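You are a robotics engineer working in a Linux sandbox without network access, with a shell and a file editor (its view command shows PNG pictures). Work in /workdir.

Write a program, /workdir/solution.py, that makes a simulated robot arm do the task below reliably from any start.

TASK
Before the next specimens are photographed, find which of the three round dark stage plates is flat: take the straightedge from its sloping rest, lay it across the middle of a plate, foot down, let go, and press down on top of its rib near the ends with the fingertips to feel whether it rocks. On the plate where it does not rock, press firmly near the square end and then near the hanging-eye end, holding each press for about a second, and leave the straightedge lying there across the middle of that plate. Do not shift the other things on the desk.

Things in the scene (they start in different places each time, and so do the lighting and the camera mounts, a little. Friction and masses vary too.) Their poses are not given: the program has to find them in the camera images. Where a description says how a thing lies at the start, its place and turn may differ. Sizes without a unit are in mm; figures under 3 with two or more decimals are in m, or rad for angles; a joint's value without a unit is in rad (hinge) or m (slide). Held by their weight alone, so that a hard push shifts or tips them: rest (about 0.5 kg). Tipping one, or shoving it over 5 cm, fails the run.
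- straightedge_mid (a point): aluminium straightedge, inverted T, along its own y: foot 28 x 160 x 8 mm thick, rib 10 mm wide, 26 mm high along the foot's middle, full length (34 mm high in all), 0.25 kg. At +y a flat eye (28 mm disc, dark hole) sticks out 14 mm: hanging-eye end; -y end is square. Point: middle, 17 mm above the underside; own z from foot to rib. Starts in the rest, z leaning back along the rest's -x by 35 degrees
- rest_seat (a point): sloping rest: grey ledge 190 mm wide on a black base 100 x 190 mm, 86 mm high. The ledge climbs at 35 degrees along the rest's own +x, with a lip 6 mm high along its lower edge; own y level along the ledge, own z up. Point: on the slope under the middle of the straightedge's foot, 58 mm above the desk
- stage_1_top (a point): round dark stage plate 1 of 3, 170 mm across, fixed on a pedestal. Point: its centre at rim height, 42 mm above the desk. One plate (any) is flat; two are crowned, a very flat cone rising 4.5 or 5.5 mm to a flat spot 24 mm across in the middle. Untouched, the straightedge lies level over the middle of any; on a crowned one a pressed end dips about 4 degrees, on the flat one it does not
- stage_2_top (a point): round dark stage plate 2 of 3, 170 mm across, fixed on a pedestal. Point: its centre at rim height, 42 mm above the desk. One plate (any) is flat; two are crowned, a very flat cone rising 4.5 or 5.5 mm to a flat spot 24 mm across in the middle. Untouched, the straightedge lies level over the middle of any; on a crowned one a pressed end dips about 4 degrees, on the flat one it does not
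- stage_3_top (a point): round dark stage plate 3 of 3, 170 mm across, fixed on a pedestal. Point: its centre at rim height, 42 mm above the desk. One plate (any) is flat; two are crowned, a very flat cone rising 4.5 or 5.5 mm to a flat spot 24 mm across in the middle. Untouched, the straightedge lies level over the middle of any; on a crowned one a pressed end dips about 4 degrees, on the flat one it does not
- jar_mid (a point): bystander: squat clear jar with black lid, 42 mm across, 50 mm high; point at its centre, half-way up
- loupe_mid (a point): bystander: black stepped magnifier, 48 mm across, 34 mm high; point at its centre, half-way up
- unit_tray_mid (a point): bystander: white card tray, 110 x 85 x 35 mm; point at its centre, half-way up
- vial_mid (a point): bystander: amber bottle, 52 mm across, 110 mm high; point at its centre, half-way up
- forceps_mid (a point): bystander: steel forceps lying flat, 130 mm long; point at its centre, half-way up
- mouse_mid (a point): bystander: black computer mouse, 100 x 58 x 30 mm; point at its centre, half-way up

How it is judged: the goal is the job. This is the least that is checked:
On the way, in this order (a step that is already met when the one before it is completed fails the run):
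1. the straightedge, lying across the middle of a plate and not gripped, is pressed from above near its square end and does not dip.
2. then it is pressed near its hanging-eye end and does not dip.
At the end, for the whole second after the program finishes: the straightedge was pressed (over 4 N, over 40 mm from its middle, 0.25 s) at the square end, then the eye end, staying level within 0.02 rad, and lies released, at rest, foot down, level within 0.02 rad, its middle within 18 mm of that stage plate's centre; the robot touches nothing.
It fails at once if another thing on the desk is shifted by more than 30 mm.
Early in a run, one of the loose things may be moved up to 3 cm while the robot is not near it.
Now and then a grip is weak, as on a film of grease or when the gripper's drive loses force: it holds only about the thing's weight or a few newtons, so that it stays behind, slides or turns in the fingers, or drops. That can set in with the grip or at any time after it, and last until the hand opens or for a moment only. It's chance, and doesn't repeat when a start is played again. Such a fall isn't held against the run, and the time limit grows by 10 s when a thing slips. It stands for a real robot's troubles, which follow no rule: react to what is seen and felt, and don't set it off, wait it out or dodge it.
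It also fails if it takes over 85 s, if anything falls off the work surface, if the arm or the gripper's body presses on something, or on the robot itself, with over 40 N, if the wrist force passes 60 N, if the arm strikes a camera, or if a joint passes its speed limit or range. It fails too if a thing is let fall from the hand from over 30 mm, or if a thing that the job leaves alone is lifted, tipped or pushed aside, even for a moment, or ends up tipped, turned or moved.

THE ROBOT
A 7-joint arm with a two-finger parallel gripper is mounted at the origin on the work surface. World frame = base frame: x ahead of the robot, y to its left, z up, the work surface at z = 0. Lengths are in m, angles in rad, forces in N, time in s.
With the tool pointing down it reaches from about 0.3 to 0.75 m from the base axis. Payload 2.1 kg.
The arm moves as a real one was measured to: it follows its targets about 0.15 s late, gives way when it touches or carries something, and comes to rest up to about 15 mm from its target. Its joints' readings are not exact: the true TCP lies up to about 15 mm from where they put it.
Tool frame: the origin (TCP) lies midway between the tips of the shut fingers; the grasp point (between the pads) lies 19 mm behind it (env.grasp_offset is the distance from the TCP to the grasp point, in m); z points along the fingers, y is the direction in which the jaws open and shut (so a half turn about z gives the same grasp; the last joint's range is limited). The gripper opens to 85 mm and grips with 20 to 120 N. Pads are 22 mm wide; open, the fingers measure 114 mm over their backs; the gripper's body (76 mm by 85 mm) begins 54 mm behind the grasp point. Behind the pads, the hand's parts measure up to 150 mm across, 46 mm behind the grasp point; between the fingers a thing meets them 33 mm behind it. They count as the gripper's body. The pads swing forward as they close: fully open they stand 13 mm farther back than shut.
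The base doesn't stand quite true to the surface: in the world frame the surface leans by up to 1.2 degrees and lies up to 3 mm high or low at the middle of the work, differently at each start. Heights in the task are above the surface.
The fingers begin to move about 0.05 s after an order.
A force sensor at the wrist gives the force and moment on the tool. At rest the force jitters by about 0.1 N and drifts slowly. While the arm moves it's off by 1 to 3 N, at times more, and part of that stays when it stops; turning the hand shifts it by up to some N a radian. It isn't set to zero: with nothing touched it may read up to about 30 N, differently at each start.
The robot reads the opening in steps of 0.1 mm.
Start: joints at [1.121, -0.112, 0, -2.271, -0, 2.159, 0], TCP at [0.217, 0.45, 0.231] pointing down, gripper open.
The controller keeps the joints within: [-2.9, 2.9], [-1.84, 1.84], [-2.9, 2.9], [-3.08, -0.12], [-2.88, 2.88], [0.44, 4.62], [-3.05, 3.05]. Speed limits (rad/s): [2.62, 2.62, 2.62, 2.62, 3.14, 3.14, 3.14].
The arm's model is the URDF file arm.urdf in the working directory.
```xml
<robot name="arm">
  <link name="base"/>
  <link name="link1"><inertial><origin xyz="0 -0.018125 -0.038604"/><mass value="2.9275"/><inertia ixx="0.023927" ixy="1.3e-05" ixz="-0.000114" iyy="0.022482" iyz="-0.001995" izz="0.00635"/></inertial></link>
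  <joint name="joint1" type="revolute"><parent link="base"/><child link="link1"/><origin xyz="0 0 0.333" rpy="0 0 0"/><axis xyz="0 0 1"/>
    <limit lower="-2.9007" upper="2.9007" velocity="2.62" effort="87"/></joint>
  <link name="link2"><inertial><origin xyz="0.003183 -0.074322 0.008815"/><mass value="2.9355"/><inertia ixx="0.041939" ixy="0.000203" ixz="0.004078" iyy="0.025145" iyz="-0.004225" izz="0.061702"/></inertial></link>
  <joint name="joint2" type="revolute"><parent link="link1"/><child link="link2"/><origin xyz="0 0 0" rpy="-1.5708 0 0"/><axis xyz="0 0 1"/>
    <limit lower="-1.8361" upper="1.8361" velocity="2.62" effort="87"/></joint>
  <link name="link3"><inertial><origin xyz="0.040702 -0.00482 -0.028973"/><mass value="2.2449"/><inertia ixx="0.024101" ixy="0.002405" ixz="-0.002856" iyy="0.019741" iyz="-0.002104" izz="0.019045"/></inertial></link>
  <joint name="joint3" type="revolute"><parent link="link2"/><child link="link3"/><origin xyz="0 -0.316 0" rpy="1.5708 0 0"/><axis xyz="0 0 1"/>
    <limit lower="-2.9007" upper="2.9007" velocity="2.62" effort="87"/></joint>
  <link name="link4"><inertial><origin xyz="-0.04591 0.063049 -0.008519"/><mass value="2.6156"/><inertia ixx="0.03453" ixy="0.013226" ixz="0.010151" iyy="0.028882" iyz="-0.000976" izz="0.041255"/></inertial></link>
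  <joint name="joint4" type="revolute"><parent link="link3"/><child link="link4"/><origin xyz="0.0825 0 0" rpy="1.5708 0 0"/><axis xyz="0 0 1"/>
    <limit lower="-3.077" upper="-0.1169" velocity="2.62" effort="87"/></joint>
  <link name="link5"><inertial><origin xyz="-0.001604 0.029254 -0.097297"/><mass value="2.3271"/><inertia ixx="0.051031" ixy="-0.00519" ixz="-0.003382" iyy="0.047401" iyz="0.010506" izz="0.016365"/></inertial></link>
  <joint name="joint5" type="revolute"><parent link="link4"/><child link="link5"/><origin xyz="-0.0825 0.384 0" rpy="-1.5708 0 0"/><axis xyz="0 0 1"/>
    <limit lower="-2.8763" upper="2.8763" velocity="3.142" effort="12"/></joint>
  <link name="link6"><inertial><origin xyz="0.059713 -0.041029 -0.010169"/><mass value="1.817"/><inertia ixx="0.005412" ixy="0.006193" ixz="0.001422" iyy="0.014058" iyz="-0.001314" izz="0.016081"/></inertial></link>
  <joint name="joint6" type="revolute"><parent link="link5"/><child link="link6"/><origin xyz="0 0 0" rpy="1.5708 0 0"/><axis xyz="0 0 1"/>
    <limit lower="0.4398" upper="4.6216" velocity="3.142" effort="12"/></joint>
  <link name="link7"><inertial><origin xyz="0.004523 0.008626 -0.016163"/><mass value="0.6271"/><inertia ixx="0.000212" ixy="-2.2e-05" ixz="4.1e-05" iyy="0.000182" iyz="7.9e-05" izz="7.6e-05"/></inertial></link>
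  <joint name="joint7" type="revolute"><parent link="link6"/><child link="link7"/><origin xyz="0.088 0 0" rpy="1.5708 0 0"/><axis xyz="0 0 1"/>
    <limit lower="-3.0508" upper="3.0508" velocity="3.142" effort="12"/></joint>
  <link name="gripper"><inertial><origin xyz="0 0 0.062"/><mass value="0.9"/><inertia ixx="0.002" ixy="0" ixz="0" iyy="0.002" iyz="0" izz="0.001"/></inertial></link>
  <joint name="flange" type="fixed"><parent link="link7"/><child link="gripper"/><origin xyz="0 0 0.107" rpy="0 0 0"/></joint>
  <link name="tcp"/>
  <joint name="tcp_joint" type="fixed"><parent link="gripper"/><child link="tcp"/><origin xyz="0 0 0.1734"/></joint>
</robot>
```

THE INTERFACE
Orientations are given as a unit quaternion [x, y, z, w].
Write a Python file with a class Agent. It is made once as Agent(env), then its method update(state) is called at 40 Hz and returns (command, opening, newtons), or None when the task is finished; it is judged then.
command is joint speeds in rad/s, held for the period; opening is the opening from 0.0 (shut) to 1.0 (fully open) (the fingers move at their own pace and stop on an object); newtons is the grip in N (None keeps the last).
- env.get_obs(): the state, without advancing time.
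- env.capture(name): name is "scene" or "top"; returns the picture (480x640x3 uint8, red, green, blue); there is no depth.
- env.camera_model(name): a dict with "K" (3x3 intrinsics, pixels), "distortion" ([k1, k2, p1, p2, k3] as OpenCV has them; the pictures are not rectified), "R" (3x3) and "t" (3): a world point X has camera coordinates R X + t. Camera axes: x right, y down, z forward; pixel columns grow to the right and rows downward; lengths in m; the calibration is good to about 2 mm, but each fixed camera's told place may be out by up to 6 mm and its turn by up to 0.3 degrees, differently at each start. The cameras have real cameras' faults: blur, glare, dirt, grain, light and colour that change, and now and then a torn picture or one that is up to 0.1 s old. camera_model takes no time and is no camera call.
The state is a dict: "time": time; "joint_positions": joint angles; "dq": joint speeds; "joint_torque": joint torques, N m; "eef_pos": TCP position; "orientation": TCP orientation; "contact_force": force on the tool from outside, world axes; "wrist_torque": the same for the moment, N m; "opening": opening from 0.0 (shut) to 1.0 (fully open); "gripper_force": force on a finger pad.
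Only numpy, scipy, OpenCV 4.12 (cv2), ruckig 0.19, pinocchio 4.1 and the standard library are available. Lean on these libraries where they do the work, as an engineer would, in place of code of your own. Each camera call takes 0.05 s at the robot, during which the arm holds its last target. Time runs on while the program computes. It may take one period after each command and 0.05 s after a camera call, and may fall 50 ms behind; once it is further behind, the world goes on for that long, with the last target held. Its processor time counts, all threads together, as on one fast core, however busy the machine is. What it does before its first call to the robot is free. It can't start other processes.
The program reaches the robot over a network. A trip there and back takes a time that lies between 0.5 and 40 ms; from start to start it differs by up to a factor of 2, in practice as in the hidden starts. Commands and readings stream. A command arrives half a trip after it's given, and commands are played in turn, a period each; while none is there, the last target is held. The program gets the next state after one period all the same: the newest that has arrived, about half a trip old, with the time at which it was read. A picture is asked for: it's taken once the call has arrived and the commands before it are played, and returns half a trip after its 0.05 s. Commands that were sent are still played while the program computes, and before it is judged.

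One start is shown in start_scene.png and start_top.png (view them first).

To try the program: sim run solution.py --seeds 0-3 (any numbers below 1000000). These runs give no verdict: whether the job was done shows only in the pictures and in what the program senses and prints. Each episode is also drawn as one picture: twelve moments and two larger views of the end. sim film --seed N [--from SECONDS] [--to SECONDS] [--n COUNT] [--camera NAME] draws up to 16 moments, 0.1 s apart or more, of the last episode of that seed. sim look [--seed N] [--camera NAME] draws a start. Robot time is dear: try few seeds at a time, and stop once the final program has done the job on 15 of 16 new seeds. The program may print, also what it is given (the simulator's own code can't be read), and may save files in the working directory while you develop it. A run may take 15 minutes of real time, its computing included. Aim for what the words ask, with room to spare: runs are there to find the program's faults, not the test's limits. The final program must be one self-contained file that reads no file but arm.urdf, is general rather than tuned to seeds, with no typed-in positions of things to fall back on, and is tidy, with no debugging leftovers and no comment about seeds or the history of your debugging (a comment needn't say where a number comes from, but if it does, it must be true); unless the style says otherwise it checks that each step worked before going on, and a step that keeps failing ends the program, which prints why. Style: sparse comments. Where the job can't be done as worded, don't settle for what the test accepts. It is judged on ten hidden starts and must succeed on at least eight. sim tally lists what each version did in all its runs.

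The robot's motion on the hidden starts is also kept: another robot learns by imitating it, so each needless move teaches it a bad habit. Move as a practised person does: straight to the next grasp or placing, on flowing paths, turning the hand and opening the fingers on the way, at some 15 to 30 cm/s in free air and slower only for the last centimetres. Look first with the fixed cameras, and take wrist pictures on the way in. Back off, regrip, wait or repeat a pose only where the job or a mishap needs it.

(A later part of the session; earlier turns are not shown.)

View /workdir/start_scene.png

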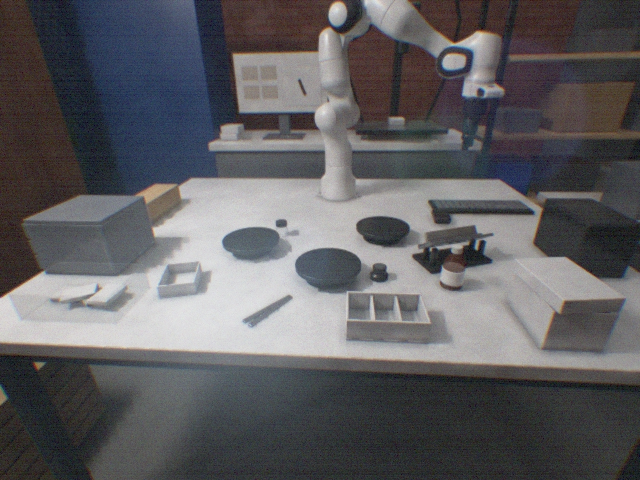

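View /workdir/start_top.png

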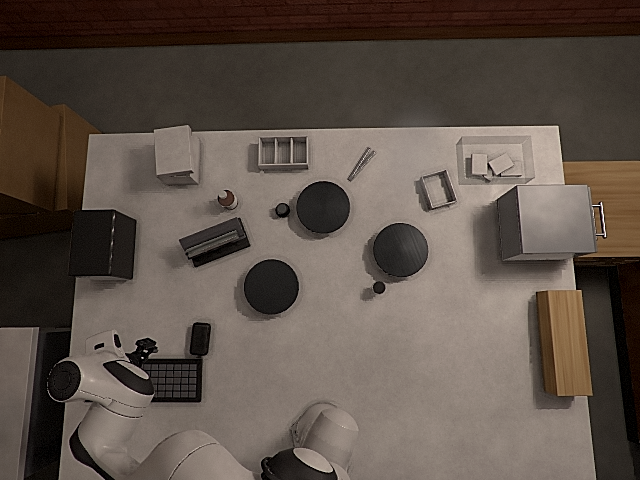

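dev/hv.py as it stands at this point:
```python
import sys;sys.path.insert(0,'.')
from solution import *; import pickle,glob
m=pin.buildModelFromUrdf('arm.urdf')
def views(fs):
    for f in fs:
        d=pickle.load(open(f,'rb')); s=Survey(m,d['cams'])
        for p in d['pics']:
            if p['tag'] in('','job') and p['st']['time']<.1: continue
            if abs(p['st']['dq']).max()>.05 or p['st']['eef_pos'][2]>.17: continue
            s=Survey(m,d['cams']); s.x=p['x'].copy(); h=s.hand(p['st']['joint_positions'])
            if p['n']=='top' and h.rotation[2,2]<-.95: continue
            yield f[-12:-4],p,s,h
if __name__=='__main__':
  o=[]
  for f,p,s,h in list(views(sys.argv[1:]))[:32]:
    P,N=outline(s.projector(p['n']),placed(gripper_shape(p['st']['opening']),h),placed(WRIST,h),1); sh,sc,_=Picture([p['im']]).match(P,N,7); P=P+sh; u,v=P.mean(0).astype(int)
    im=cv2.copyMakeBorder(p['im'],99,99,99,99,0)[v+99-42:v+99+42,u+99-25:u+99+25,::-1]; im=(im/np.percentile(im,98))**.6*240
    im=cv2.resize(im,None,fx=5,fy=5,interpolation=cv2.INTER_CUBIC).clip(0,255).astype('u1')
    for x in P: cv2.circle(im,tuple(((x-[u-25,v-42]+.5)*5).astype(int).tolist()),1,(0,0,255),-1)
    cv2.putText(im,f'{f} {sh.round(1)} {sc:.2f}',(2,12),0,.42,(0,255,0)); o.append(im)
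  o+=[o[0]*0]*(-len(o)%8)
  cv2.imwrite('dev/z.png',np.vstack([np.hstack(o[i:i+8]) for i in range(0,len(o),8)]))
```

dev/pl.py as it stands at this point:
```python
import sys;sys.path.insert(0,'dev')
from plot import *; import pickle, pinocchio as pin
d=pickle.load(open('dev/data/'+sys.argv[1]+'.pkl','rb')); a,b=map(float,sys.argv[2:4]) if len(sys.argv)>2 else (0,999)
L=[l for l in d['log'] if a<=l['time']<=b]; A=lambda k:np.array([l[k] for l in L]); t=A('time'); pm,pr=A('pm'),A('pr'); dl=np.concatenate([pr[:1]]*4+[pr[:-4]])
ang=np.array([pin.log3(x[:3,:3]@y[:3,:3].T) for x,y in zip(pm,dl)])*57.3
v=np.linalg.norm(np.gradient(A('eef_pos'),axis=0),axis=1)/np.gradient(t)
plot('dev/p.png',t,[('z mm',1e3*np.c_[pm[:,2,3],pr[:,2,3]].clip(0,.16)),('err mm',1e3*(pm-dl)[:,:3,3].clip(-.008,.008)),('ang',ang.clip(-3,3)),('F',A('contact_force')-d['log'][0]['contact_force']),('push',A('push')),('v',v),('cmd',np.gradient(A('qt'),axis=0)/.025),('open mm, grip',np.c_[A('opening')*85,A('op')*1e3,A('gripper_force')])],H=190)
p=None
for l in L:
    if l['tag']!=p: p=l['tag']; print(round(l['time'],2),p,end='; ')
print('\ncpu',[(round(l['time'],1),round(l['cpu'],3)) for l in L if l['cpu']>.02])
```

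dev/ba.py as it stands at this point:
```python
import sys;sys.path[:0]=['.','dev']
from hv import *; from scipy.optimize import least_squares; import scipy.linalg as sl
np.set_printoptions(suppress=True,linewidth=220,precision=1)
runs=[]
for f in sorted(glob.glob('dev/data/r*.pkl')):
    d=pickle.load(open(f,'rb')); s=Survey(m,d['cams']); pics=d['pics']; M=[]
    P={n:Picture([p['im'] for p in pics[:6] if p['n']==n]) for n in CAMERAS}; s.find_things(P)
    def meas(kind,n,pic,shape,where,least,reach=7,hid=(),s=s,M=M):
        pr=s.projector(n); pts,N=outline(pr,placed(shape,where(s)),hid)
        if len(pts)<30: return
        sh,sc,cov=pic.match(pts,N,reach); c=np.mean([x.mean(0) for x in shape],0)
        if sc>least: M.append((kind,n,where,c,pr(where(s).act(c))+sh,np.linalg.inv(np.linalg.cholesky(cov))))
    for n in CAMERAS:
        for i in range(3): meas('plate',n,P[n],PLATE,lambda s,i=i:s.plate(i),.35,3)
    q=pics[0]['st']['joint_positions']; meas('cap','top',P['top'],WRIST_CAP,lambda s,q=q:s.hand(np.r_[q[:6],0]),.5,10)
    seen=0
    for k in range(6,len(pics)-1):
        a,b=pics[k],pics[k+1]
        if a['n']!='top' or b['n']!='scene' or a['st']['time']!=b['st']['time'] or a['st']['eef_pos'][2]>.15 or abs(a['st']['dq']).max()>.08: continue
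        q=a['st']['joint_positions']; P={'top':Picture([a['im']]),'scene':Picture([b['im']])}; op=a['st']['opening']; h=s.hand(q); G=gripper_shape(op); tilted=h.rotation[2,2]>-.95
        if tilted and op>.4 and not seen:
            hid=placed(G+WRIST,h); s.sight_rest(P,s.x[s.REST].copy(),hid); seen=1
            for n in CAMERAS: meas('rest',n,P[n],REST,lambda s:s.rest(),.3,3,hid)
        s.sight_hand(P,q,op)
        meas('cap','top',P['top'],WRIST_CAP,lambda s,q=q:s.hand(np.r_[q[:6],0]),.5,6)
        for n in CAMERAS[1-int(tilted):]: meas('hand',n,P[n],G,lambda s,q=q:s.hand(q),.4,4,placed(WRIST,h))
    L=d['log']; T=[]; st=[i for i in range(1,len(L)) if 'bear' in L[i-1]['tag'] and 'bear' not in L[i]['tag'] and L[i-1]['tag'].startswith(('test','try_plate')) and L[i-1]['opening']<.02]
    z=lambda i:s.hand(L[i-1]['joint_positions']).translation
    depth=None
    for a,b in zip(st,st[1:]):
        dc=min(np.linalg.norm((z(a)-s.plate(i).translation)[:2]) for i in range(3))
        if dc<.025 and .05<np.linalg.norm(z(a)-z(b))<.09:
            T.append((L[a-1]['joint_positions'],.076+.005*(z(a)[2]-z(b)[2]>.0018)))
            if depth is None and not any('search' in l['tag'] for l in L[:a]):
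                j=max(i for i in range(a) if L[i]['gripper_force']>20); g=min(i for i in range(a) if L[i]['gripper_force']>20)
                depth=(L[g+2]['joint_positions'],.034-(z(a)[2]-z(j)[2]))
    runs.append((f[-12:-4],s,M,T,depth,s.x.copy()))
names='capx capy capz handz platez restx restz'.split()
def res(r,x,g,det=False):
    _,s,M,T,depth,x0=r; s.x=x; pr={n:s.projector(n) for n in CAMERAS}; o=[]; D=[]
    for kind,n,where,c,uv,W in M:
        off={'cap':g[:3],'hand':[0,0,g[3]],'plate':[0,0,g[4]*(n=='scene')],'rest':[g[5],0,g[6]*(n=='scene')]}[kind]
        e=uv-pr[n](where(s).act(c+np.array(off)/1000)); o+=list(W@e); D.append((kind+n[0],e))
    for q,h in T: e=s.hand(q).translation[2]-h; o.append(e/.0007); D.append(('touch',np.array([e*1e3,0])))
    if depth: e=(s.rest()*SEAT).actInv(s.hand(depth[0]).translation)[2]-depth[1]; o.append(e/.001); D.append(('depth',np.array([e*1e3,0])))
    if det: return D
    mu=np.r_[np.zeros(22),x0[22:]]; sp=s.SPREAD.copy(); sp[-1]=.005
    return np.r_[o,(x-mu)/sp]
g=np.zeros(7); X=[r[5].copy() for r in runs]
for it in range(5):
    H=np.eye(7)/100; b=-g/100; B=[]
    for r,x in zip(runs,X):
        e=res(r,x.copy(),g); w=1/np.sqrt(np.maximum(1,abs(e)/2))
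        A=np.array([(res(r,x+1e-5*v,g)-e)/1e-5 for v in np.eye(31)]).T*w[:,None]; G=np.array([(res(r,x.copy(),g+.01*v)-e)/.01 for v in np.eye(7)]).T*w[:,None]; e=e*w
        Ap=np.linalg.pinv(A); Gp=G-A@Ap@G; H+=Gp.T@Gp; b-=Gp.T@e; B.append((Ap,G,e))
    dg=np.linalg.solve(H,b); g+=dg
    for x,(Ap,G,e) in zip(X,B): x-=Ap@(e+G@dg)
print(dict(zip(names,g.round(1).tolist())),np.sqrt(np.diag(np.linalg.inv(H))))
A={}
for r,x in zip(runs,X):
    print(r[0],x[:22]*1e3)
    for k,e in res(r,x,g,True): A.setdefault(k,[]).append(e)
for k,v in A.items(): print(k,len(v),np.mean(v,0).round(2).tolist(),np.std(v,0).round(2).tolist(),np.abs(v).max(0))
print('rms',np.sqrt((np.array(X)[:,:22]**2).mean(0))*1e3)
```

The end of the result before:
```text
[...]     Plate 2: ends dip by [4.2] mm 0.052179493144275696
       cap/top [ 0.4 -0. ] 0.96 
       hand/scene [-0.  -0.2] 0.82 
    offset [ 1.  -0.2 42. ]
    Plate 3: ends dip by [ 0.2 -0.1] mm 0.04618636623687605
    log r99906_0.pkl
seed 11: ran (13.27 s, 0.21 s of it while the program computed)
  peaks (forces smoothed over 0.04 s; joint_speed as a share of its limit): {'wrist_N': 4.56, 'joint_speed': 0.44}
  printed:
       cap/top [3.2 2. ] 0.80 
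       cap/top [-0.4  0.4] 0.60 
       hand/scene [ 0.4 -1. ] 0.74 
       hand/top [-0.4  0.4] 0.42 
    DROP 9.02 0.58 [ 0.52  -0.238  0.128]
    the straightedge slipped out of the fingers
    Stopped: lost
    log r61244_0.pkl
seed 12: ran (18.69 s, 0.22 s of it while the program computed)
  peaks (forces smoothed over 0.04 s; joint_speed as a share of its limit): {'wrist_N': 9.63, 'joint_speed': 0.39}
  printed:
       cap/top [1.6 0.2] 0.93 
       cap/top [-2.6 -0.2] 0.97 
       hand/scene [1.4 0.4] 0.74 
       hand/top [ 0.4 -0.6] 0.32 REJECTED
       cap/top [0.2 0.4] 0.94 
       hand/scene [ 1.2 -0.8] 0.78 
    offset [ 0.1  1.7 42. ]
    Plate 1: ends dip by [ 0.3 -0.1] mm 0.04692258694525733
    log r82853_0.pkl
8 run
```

```bash
cd /workdir; cat > dev/dv.py <<'E'
import sys;sys.path[:0]=['.','dev']
from hv import *
o=[]
for f in sys.argv[1:]:
    d=pickle.load(open(f'dev/data/{f}.pkl','rb')); L=d['log']; i=min(i for i,l in enumerate(L) if 'stop' in l['tag'] or 'search' in l['tag']); X=L[i]['pm'][:3,3].copy(); X[2]=.03
    s=Survey(m,d['cams']); s.x=L[-1]['x']; S=[p for p in d['pics'] if 'search' in p['tag']][:6]
    for n in CAMERAS:
        u,v=s.projector(n)(X).astype(int); im=np.mean([p['im'] for p in S if p['n']==n],0)[v-50:v+50,u-62:u+62,::-1]; im=(im/np.percentile(im,98))**.7*240
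        o.append(cv2.resize(im,None,fx=4,fy=4,interpolation=cv2.INTER_CUBIC).clip(0,255).astype('u1'))
o+=[o[0]*0]*(-len(o)%4)
cv2.imwrite('dev/z2.png',np.vstack([np.hstack(o[i:i+4]) for i in range(0,len(o),4)]))
E
python3 dev/dv.py r28633_1 r76888_0 r51032_0 r74409_0 r23696_0 r61244_0; OMP_NUM_THREADS=1 python3 dev/ba.py; python3 dev/hv.py dev/data/r{74409_0,99906_0,51032_0,82853_0}.pkl;  python3 dev/pl.py r99906_0
```

View /workdir/dev/z2.png

View /workdir/dev/z.png

View /workdir/dev/p.png

```text
{'capx': 2.0, 'capy': -1.8, 'capz': 2.5, 'handz': -0.6, 'platez': -2.7, 'restx': -0.6, 'restz': -0.6} [0.4 0.3 0.7 0.7 0.8 1.2 0.8]
r02692_0 [-0.5  3.7  4.8 -0.3 -1.   1.7  1.6 -5.7  0.7  2.3 -0.4  0.1  3.8 -2.5  5.6 -1.1  4.2  3.4 -8.3 17.7 -3.8  0.3]
r04585_0 [ 0.1 -1.7 -3.1 -0.3  1.   1.1 -0.1 -2.8  3.1  1.  -0.7 -1.9  0.3 13.1 -2.3 -0.1  2.1  0.1 -6.6  4.6 -3.9 -0. ]
r10778_0 [  3.   -0.2  -1.2  -0.7   1.1   1.    0.9   0.    3.8  -0.9  -0.8  -1.4  -3.2  -1.7 -14.6   0.9   2.4   2.4  -8.4   3.1  -9.2  -0. ]
r23696_0 [-2.2 -2.1  0.4  1.5 -0.2  0.4  0.3 -1.2  1.4  0.8  0.2  0.1  0.7 -5.6  5.8  0.6  1.6 -3.1 -3.9  2.5 -6.8 -0.1]
r28633_0 [-0.1  1.   3.7 -0.1  0.1  0.9 -1.5 -1.6 -1.8  1.1 -1.7 -0.9  0.7 14.5  7.6  0.4  3.2 -2.1 -7.5  1.2 -3.6  0. ]
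r28633_1 [ 0.2  0.9  3.8 -0.   0.   0.9 -1.4 -1.6 -2.4  1.1 -1.7 -0.7  0.8 15.4  7.1  0.2  3.4 -1.9 -6.8  1.3 -4.4  0. ]
r30560_0 [-1.1 -0.6 -1.2 -0.3  0.1  0.3 -0.  -4.5 -0.9  2.1  0.1 -0.5  2.3 12.   0.7 -0.6  6.3 -0.1 -6.9  4.3 -7.6 -0. ]
r40115_0 [ -2.1   3.8   3.3  -0.1  -1.7   1.6  -1.5   2.6  -2.   -1.3  -1.6  -1.4   1.1  -1.7  10.7   1.8   1.7   5.2 -10.4  15.9  -4.    0.2]
r51032_0 [  1.8   2.6   2.1  -0.3   0.7  -0.4   1.3  -3.4   0.8   1.3   0.8  -0.6   1.4  13.9  -4.1   2.3   1.2   2.3 -12.1   0.9  -0.4   0.1]
r61244_0 [-0.8  5.   2.7 -0.8 -0.7 -0.6 -3.5  0.8  0.4 -0.5 -1.6 -0.1  0.1 -3.8 -2.8  0.3 -4.   0.6 -9.4  3.5  0.   0.1]
r74409_0 [ 0.6  0.1 -0.   0.3  2.1 -1.3 -1.7  1.6 -2.5 -0.7 -0.6  0.3 -1.6 -3.5  0.1  2.8 18.5  4.5 -9.2  2.4  1.9 -0.5]
r76888_0 [ 2.1  1.8  0.4  1.   0.4 -1.  -3.3 -2.1  0.7  1.2 -2.   0.4  2.7  4.   6.   0.7  3.7  2.2 -5.9 -2.2 -4.4  0. ]
r82853_0 [ -1.7   0.9   1.2  -0.5  -2.4   1.5   0.4   1.7   2.3  -1.5  -1.2   1.1  -0.4 -11.3  -9.8   0.5   2.6   5.2 -12.8  13.3  -6.    0.1]
r99906_0 [-0.5  2.2  1.2 -2.2  0.1  1.1  2.2 -1.4 -1.3  0.8  0.7 -0.5  1.2 10.   0.1  0.1  8.6  4.1 -5.8 14.1 -4.  -0.2]
platet 42 [-0.02, 0.01] [0.11, 0.06] [0.3 0.1]
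plates 42 [-0.03, -0.0] [0.13, 0.15] [0.4 0.4]
capt 45 [-0.04, 0.01] [0.21, 0.19] [0.8 0.6]
restt 14 [0.01, 0.02] [0.13, 0.09] [0.3 0.2]
rests 14 [0.01, 0.01] [0.12, 0.21] [0.3 0.4]
handt 14 [0.2, -0.06] [0.37, 0.24] [1.4 0.5]
hands 32 [-0.0, -0.03] [0.17, 0.23] [0.3 0.6]
touch 10 [0.19, 0.0] [0.33, 0.0] [0.6 0. ]
depth 6 [-0.49, 0.0] [2.26, 0.0] [4.7 0. ]
rms [1.5 2.4 2.5 0.8 1.1 1.1 1.7 2.6 2.  1.3 1.2 0.9 1.8 9.5 6.9 1.2 6.3 3.1 8.5 8.5 4.9 0.2]
0.0 approach_rest/approach/move; 4.24 approach_rest/approach/wait; 4.44 grasp/move; 5.42 grasp; 5.79 carry/land/move; 8.32 carry/land/settle/bear; 8.47 carry/bear; 8.77 carry/settle/bear; 8.92 let_go/wait; 9.02 let_go/move; 9.59 let_go/wait; 9.97 try_plate/land/move; 10.89 try_plate/land/settle/bear; 11.04 try_plate/land/move; 12.49 try_plate/land/settle/bear; 12.74 grasp/move; 14.12 grasp; 14.49 carry/land/move; 17.22 carry/land/settle/bear; 17.37 let_go/wait; 17.47 let_go/move; 18.04 let_go/wait; 18.41 try_plate/land/move; 19.03 try_plate/land/settle/bear; 19.18 try_plate/land/move; 20.33 try_plate/land/settle/bear; 20.51 try_plate/bear; 21.51 try_plate/land/move; 23.08 try_plate/land/settle/bear; 23.26 try_plate/bear; 24.26 move; 25.01 ; 
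cpu [(0.0, 0.259), (4.4, 0.04)]
numpy/_core/fromnumeric.py:3860: RuntimeWarning: Mean of empty slice.
  return _methods._mean(a, axis=axis, dtype=dtype,
numpy/_core/_methods.py:144: RuntimeWarning: invalid value encountered in scalar divide
  ret = ret.dtype.type(ret / rcount)
Traceback (most recent call last):
  File "/workdir/dev/dv.py", line 8, in <module>
    u,v=s.projector(n)(X).astype(int); im=np.mean([p['im'] for p in S if p['n']==n],0)[v-50:v+50,u-62:u+62,::-1]; im=(im/np.percentile(im,98))**.7*240
                                          ~~~~~~~~~~~~~~~~~~~~~~~~~~~~~~~~~~~~~~~~~~~~^^^^^^^^^^^^^^^^^^^^^^^^^^
IndexError: invalid index to scalar variable.
```

```text
The path /workdir/dev/z2.png does not exist. Please provide a valid path.
```

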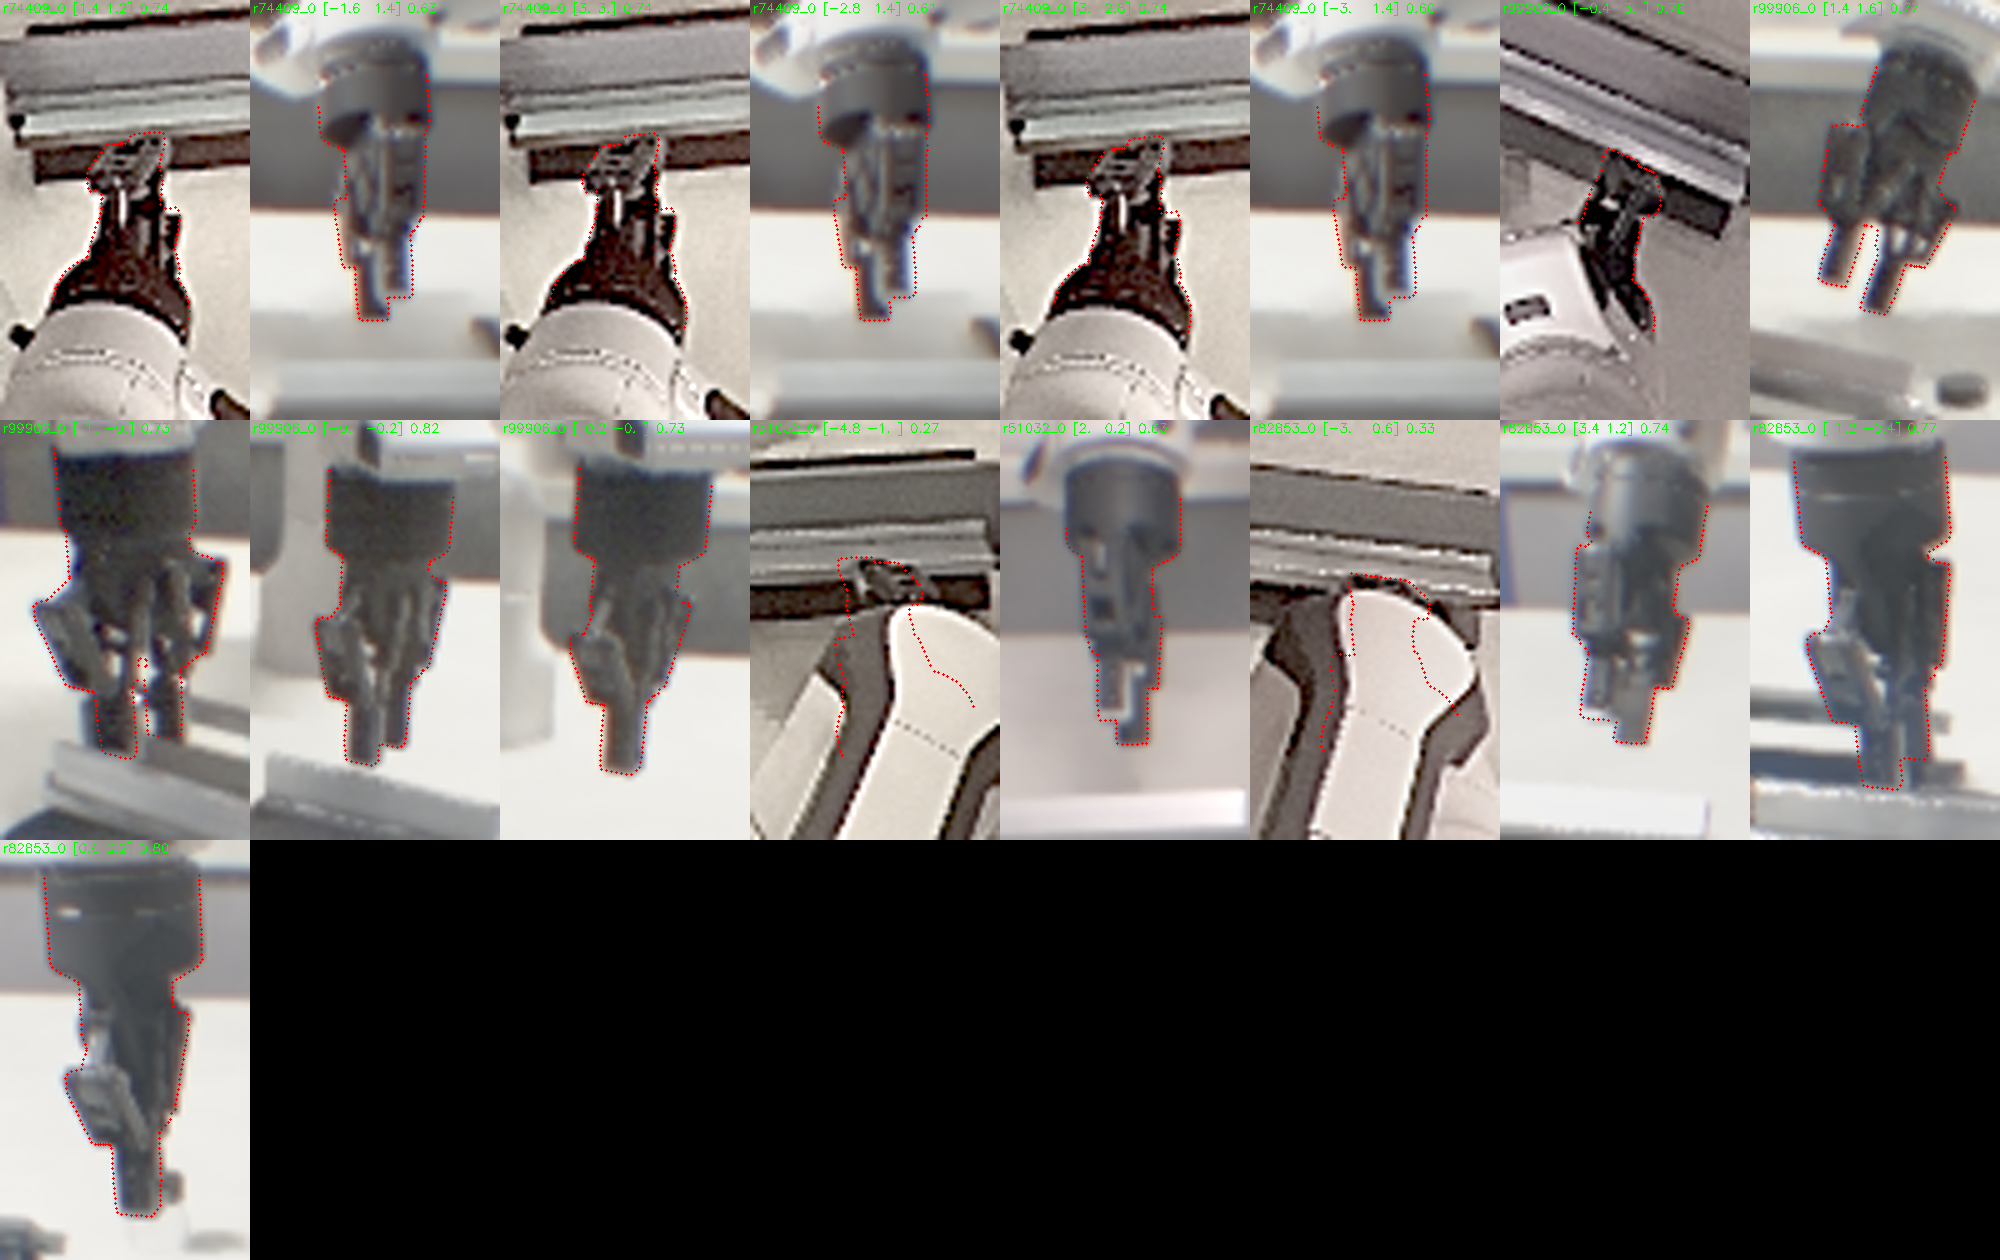

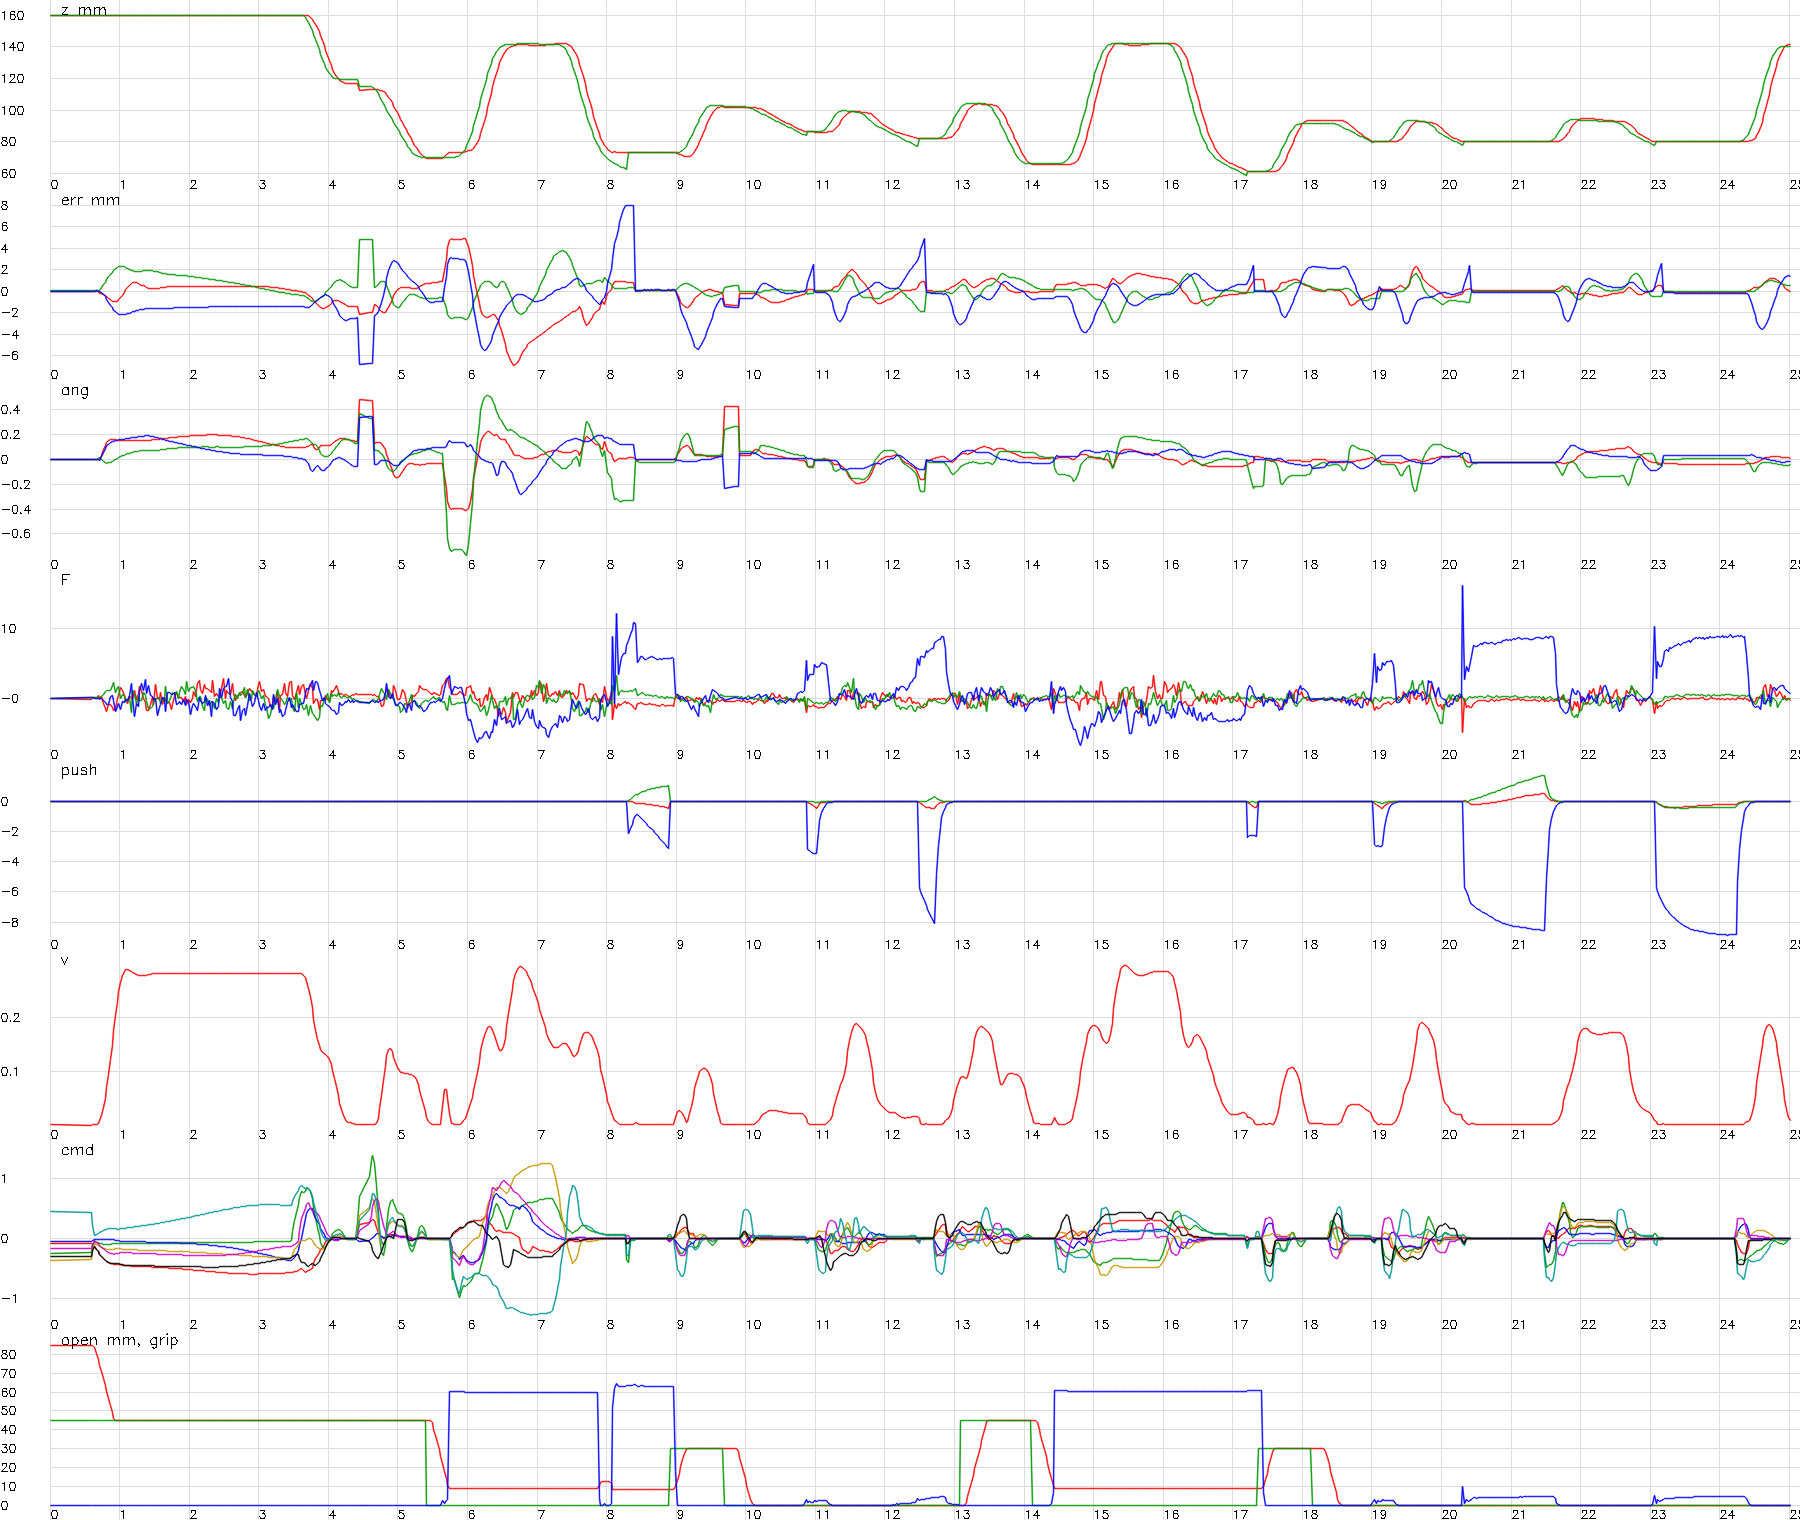

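```bash
cd /workdir; sed -i "s/S=\[p for p in d\['pics'\] if 'search' in p\['tag'\]\]\[:6\]/S=[p for p in d['pics'] if p['st']['time']>L[i]['time']][:6]/" dev/dv.py; python3 dev/dv.py r28633_1 r76888_0 r51032_0 r74409_0 r23696_0 r61244_0
python3 - <<'E'
s=open('dev/ba.py').read()
s=s.replace("    seen=0\n","    seen=0; s.cov[15:22,15:22]+=np.eye(7)*.005**2\n").replace("        s.sight_hand(P,q,op)\n","        s.cov[15:22,15:22]+=np.eye(7)*.006**2; s.sight_hand(P,q,op)\n").replace("q:s.hand(q),.4,4","q:s.hand(q),.45,5")
i=s.index("names='capx"); s0=s[:i]
s0+='''
import itertools
D0=m.createData(); FE={}
for f,r in zip(sorted(glob.glob('dev/data/r*.pkl')),runs):
    L=pickle.load(open(f,'rb'))['log']; sl_=np.zeros(7); pq=L[0]['joint_positions']
    for l in L:
        q=l['joint_positions']; sl_=np.clip(sl_+(q-pq)/.003,-1,1); pq=q; FE.setdefault(q[:6].tobytes(),(sl_,l['joint_torque']))
base=Survey.hand; GG=[None]; cache={}
def feat(q):
    k=q[:6].tobytes()
    if k not in cache:
        t=pin.computeGeneralizedGravity(m,D0,q).copy(); cache[k]=np.array([np.ones(7),t/[30,30,30,30,3,3,3],np.tanh(t/.3),FE[k][0],np.sin(q),np.cos(q)])
    return cache[k]
Survey.hand=lambda s,q: base(s,q+(feat(q)*GG[0]).sum(0)/1000)
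names='capx capy capz handz platez restx restz'.split()
'''
rest=s[s.index('def res('):s.index('g=np.zeros(7)')].replace("    _,s,M,T","    GG[0]=np.zeros((6,7)); GG[0][USE]=g[7:].reshape(-1,7)\n    _,s,M,T")
loop=s[s.index('g=np.zeros(7)'):].replace('g=np.zeros(7)','n=7+7*len(USE); g=np.zeros(n)').replace('np.eye(7)','np.eye(n)').replace('range(5)','range(3)').replace("    print(r[0],x[:22]*1e3)\n","")
loop=loop.replace("print(dict(zip(names,g.round(1).tolist())),np.sqrt(np.diag(np.linalg.inv(H))))","print('USE',USE,'cost',sum((res(r,x,g)**2).sum() for r,x in zip(runs,X)),g[:7]);print(g[7:].reshape(-1,7))").replace("for k,v in A.items(): print(k,len(v),np.mean(v,0).round(2).tolist(),np.std(v,0).round(2).tolist(),np.abs(v).max(0))","print({k:np.std(v,0).round(2).tolist() for k,v in A.items()})")
open('dev/ba2.py','w').write(s0+rest+'for USE in eval(sys.argv[1]):\n'+''.join('    '+l+'\n' for l in loop.splitlines()))
E
time OMP_NUM_THREADS=1 python3 dev/ba2.py "[[],[0],[1],[0,1],[0,2],[0,3],[0,1,3],[0,4,5]]"
```

View /workdir/dev/z2.png

```text
USE [] cost 333.5761027742386 [ 1.9 -1.7  2.5 -0.8 -2.4 -0.5 -0.4]
[]
{'platet': [0.11, 0.07], 'plates': [0.14, 0.16], 'capt': [0.21, 0.22], 'restt': [0.14, 0.08], 'rests': [0.13, 0.21], 'handt': [0.38, 0.25], 'hands': [0.18, 0.24], 'touch': [0.34, 0.0], 'depth': [2.32, 0.0]}
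rms [1.5 2.4 2.6 0.9 1.1 1.1 1.8 2.5 2.  1.3 1.2 0.9 1.8 9.5 6.9 1.2 6.1 3.1 8.4 8.5 5.  0.2]
USE [0] cost 210.0731678131982 [ 0.8 -4.   1.2 -1.8 -1.6 -1.2  0.4]
[[-0.7  2.7  2.9 -8.7 27.3 -9.6 -0. ]]
{'platet': [0.11, 0.06], 'plates': [0.14, 0.15], 'capt': [0.14, 0.14], 'restt': [0.13, 0.09], 'rests': [0.12, 0.22], 'handt': [0.19, 0.14], 'hands': [0.12, 0.25], 'touch': [0.35, 0.0], 'depth': [2.32, 0.0]}
rms [1.7 2.2 2.2 0.8 0.9 0.9 1.7 2.4 1.9 1.2 1.1 1.  1.6 9.6 7.1 0.8 2.6 1.8 1.8 2.8 1.7 0. ]
USE [1] cost 287.1285736117036 [ 1.3 -2.   2.  -1.4 -1.6 -0.3  0.3]
[[  0.   -1.4  -5.4 -12.   -3.1 -12.7   0. ]]
{'platet': [0.11, 0.06], 'plates': [0.14, 0.15], 'capt': [0.2, 0.22], 'restt': [0.13, 0.09], 'rests': [0.13, 0.21], 'handt': [0.35, 0.2], 'hands': [0.17, 0.24], 'touch': [0.41, 0.0], 'depth': [2.5, 0.0]}
rms [1.5 2.3 2.5 0.8 1.1 1.1 1.7 2.3 2.2 1.2 1.1 0.9 1.8 9.6 6.8 1.1 3.8 2.7 3.  8.2 2.8 0.1]
USE [0, 1] cost 207.14473775772683 [ 0.6 -3.9  1.3 -1.8 -1.5 -1.   0.5]
[[-1.4  1.6  3.3 -8.  27.4 -7.  -0. ]
 [ 0.  -0.7 -4.1 -0.8 -9.8 -5.6  0. ]]
{'platet': [0.11, 0.06], 'plates': [0.13, 0.15], 'capt': [0.13, 0.13], 'restt': [0.13, 0.09], 'rests': [0.11, 0.21], 'handt': [0.19, 0.13], 'hands': [0.11, 0.25], 'touch': [0.37, 0.0], 'depth': [2.39, 0.0]}
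rms [1.7 2.2 2.2 0.8 1.  0.9 1.7 2.4 1.9 1.2 1.1 1.  1.6 9.6 7.1 0.8 2.4 1.8 1.7 2.7 1.6 0. ]
USE [0, 2] cost 203.51873875968568 [ 0.6 -3.7  1.3 -2.  -1.4 -1.4  0.6]
[[-0.8  1.5  2.9 -4.  30.2 -5.7 -0. ]
 [ 0.  -1.5 -0.3 -4.  -6.5 -5.7 -0. ]]
{'platet': [0.11, 0.06], 'plates': [0.13, 0.15], 'capt': [0.12, 0.13], 'restt': [0.13, 0.09], 'rests': [0.11, 0.22], 'handt': [0.2, 0.12], 'hands': [0.12, 0.25], 'touch': [0.36, 0.0], 'depth': [2.34, 0.0]}
rms [1.7 2.1 2.2 0.8 0.9 0.9 1.7 2.4 1.9 1.2 1.1 1.  1.5 9.6 7.1 0.8 2.4 1.9 1.6 2.9 1.4 0. ]
USE [0, 3] cost 201.3485654793086 [ 1.  -4.1  1.7 -1.4 -1.1 -0.3  0.8]
[[-1.4  2.3  3.4 -8.5 29.5 -8.4 -0. ]
 [-0.2  0.7 -0.4  0.8  4.  -1.8 -0. ]]
{'platet': [0.11, 0.06], 'plates': [0.13, 0.15], 'capt': [0.13, 0.13], 'restt': [0.13, 0.09], 'rests': [0.11, 0.21], 'handt': [0.19, 0.13], 'hands': [0.11, 0.22], 'touch': [0.31, 0.0], 'depth': [2.37, 0.0]}
rms [1.7 2.2 2.1 0.8 1.  0.9 1.7 2.4 1.9 1.2 1.1 1.  1.5 9.6 6.8 0.9 2.9 1.9 1.7 2.8 1.5 0. ]
USE [0, 1, 3] cost 197.23722015949892 [ 0.9 -4.   1.7 -1.5 -0.8 -0.1  1.1]
[[-1.7  0.   3.4 -6.5 29.4 -5.4 -0. ]
 [ 0.  -1.4 -7.5 -3.6 -7.1 -4.9  0. ]
 [-0.2  0.9  0.2  0.8  3.5 -2.   0. ]]
{'platet': [0.11, 0.06], 'plates': [0.13, 0.15], 'capt': [0.12, 0.13], 'restt': [0.12, 0.09], 'rests': [0.11, 0.21], 'handt': [0.18, 0.12], 'hands': [0.1, 0.22], 'touch': [0.36, 0.0], 'depth': [2.39, 0.0]}
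rms [1.6 2.2 2.1 0.8 1.  0.9 1.6 2.3 1.9 1.2 1.  1.  1.5 9.6 6.7 1.  2.7 1.9 1.6 2.6 1.6 0. ]
USE [0, 4, 5] cost 200.61441050105182 [ 0.1 -3.7  1.5 -2.3 -1.1 -1.5  0.8]
[[-0.3 -0.2 -0.1 -6.6 26.4 -6.3 -0. ]
 [ 1.9  2.8 -2.9  0.6  9.8 -1.6  0. ]
 [ 0.2  3.1  1.3  0.4 -0.2  8.5 -0. ]]
{'platet': [0.11, 0.06], 'plates': [0.13, 0.15], 'capt': [0.12, 0.11], 'restt': [0.13, 0.09], 'rests': [0.11, 0.21], 'handt': [0.21, 0.13], 'hands': [0.12, 0.24], 'touch': [0.35, 0.0], 'depth': [2.36, 0.0]}
rms [1.8 2.  2.2 0.8 0.9 0.9 1.6 2.4 1.9 1.2 1.  1.  1.5 9.6 7.2 1.1 2.3 1.6 1.8 2.6 1.4 0. ]

real	0m10.162s
user	0m10.068s
sys	0m0.088s
```

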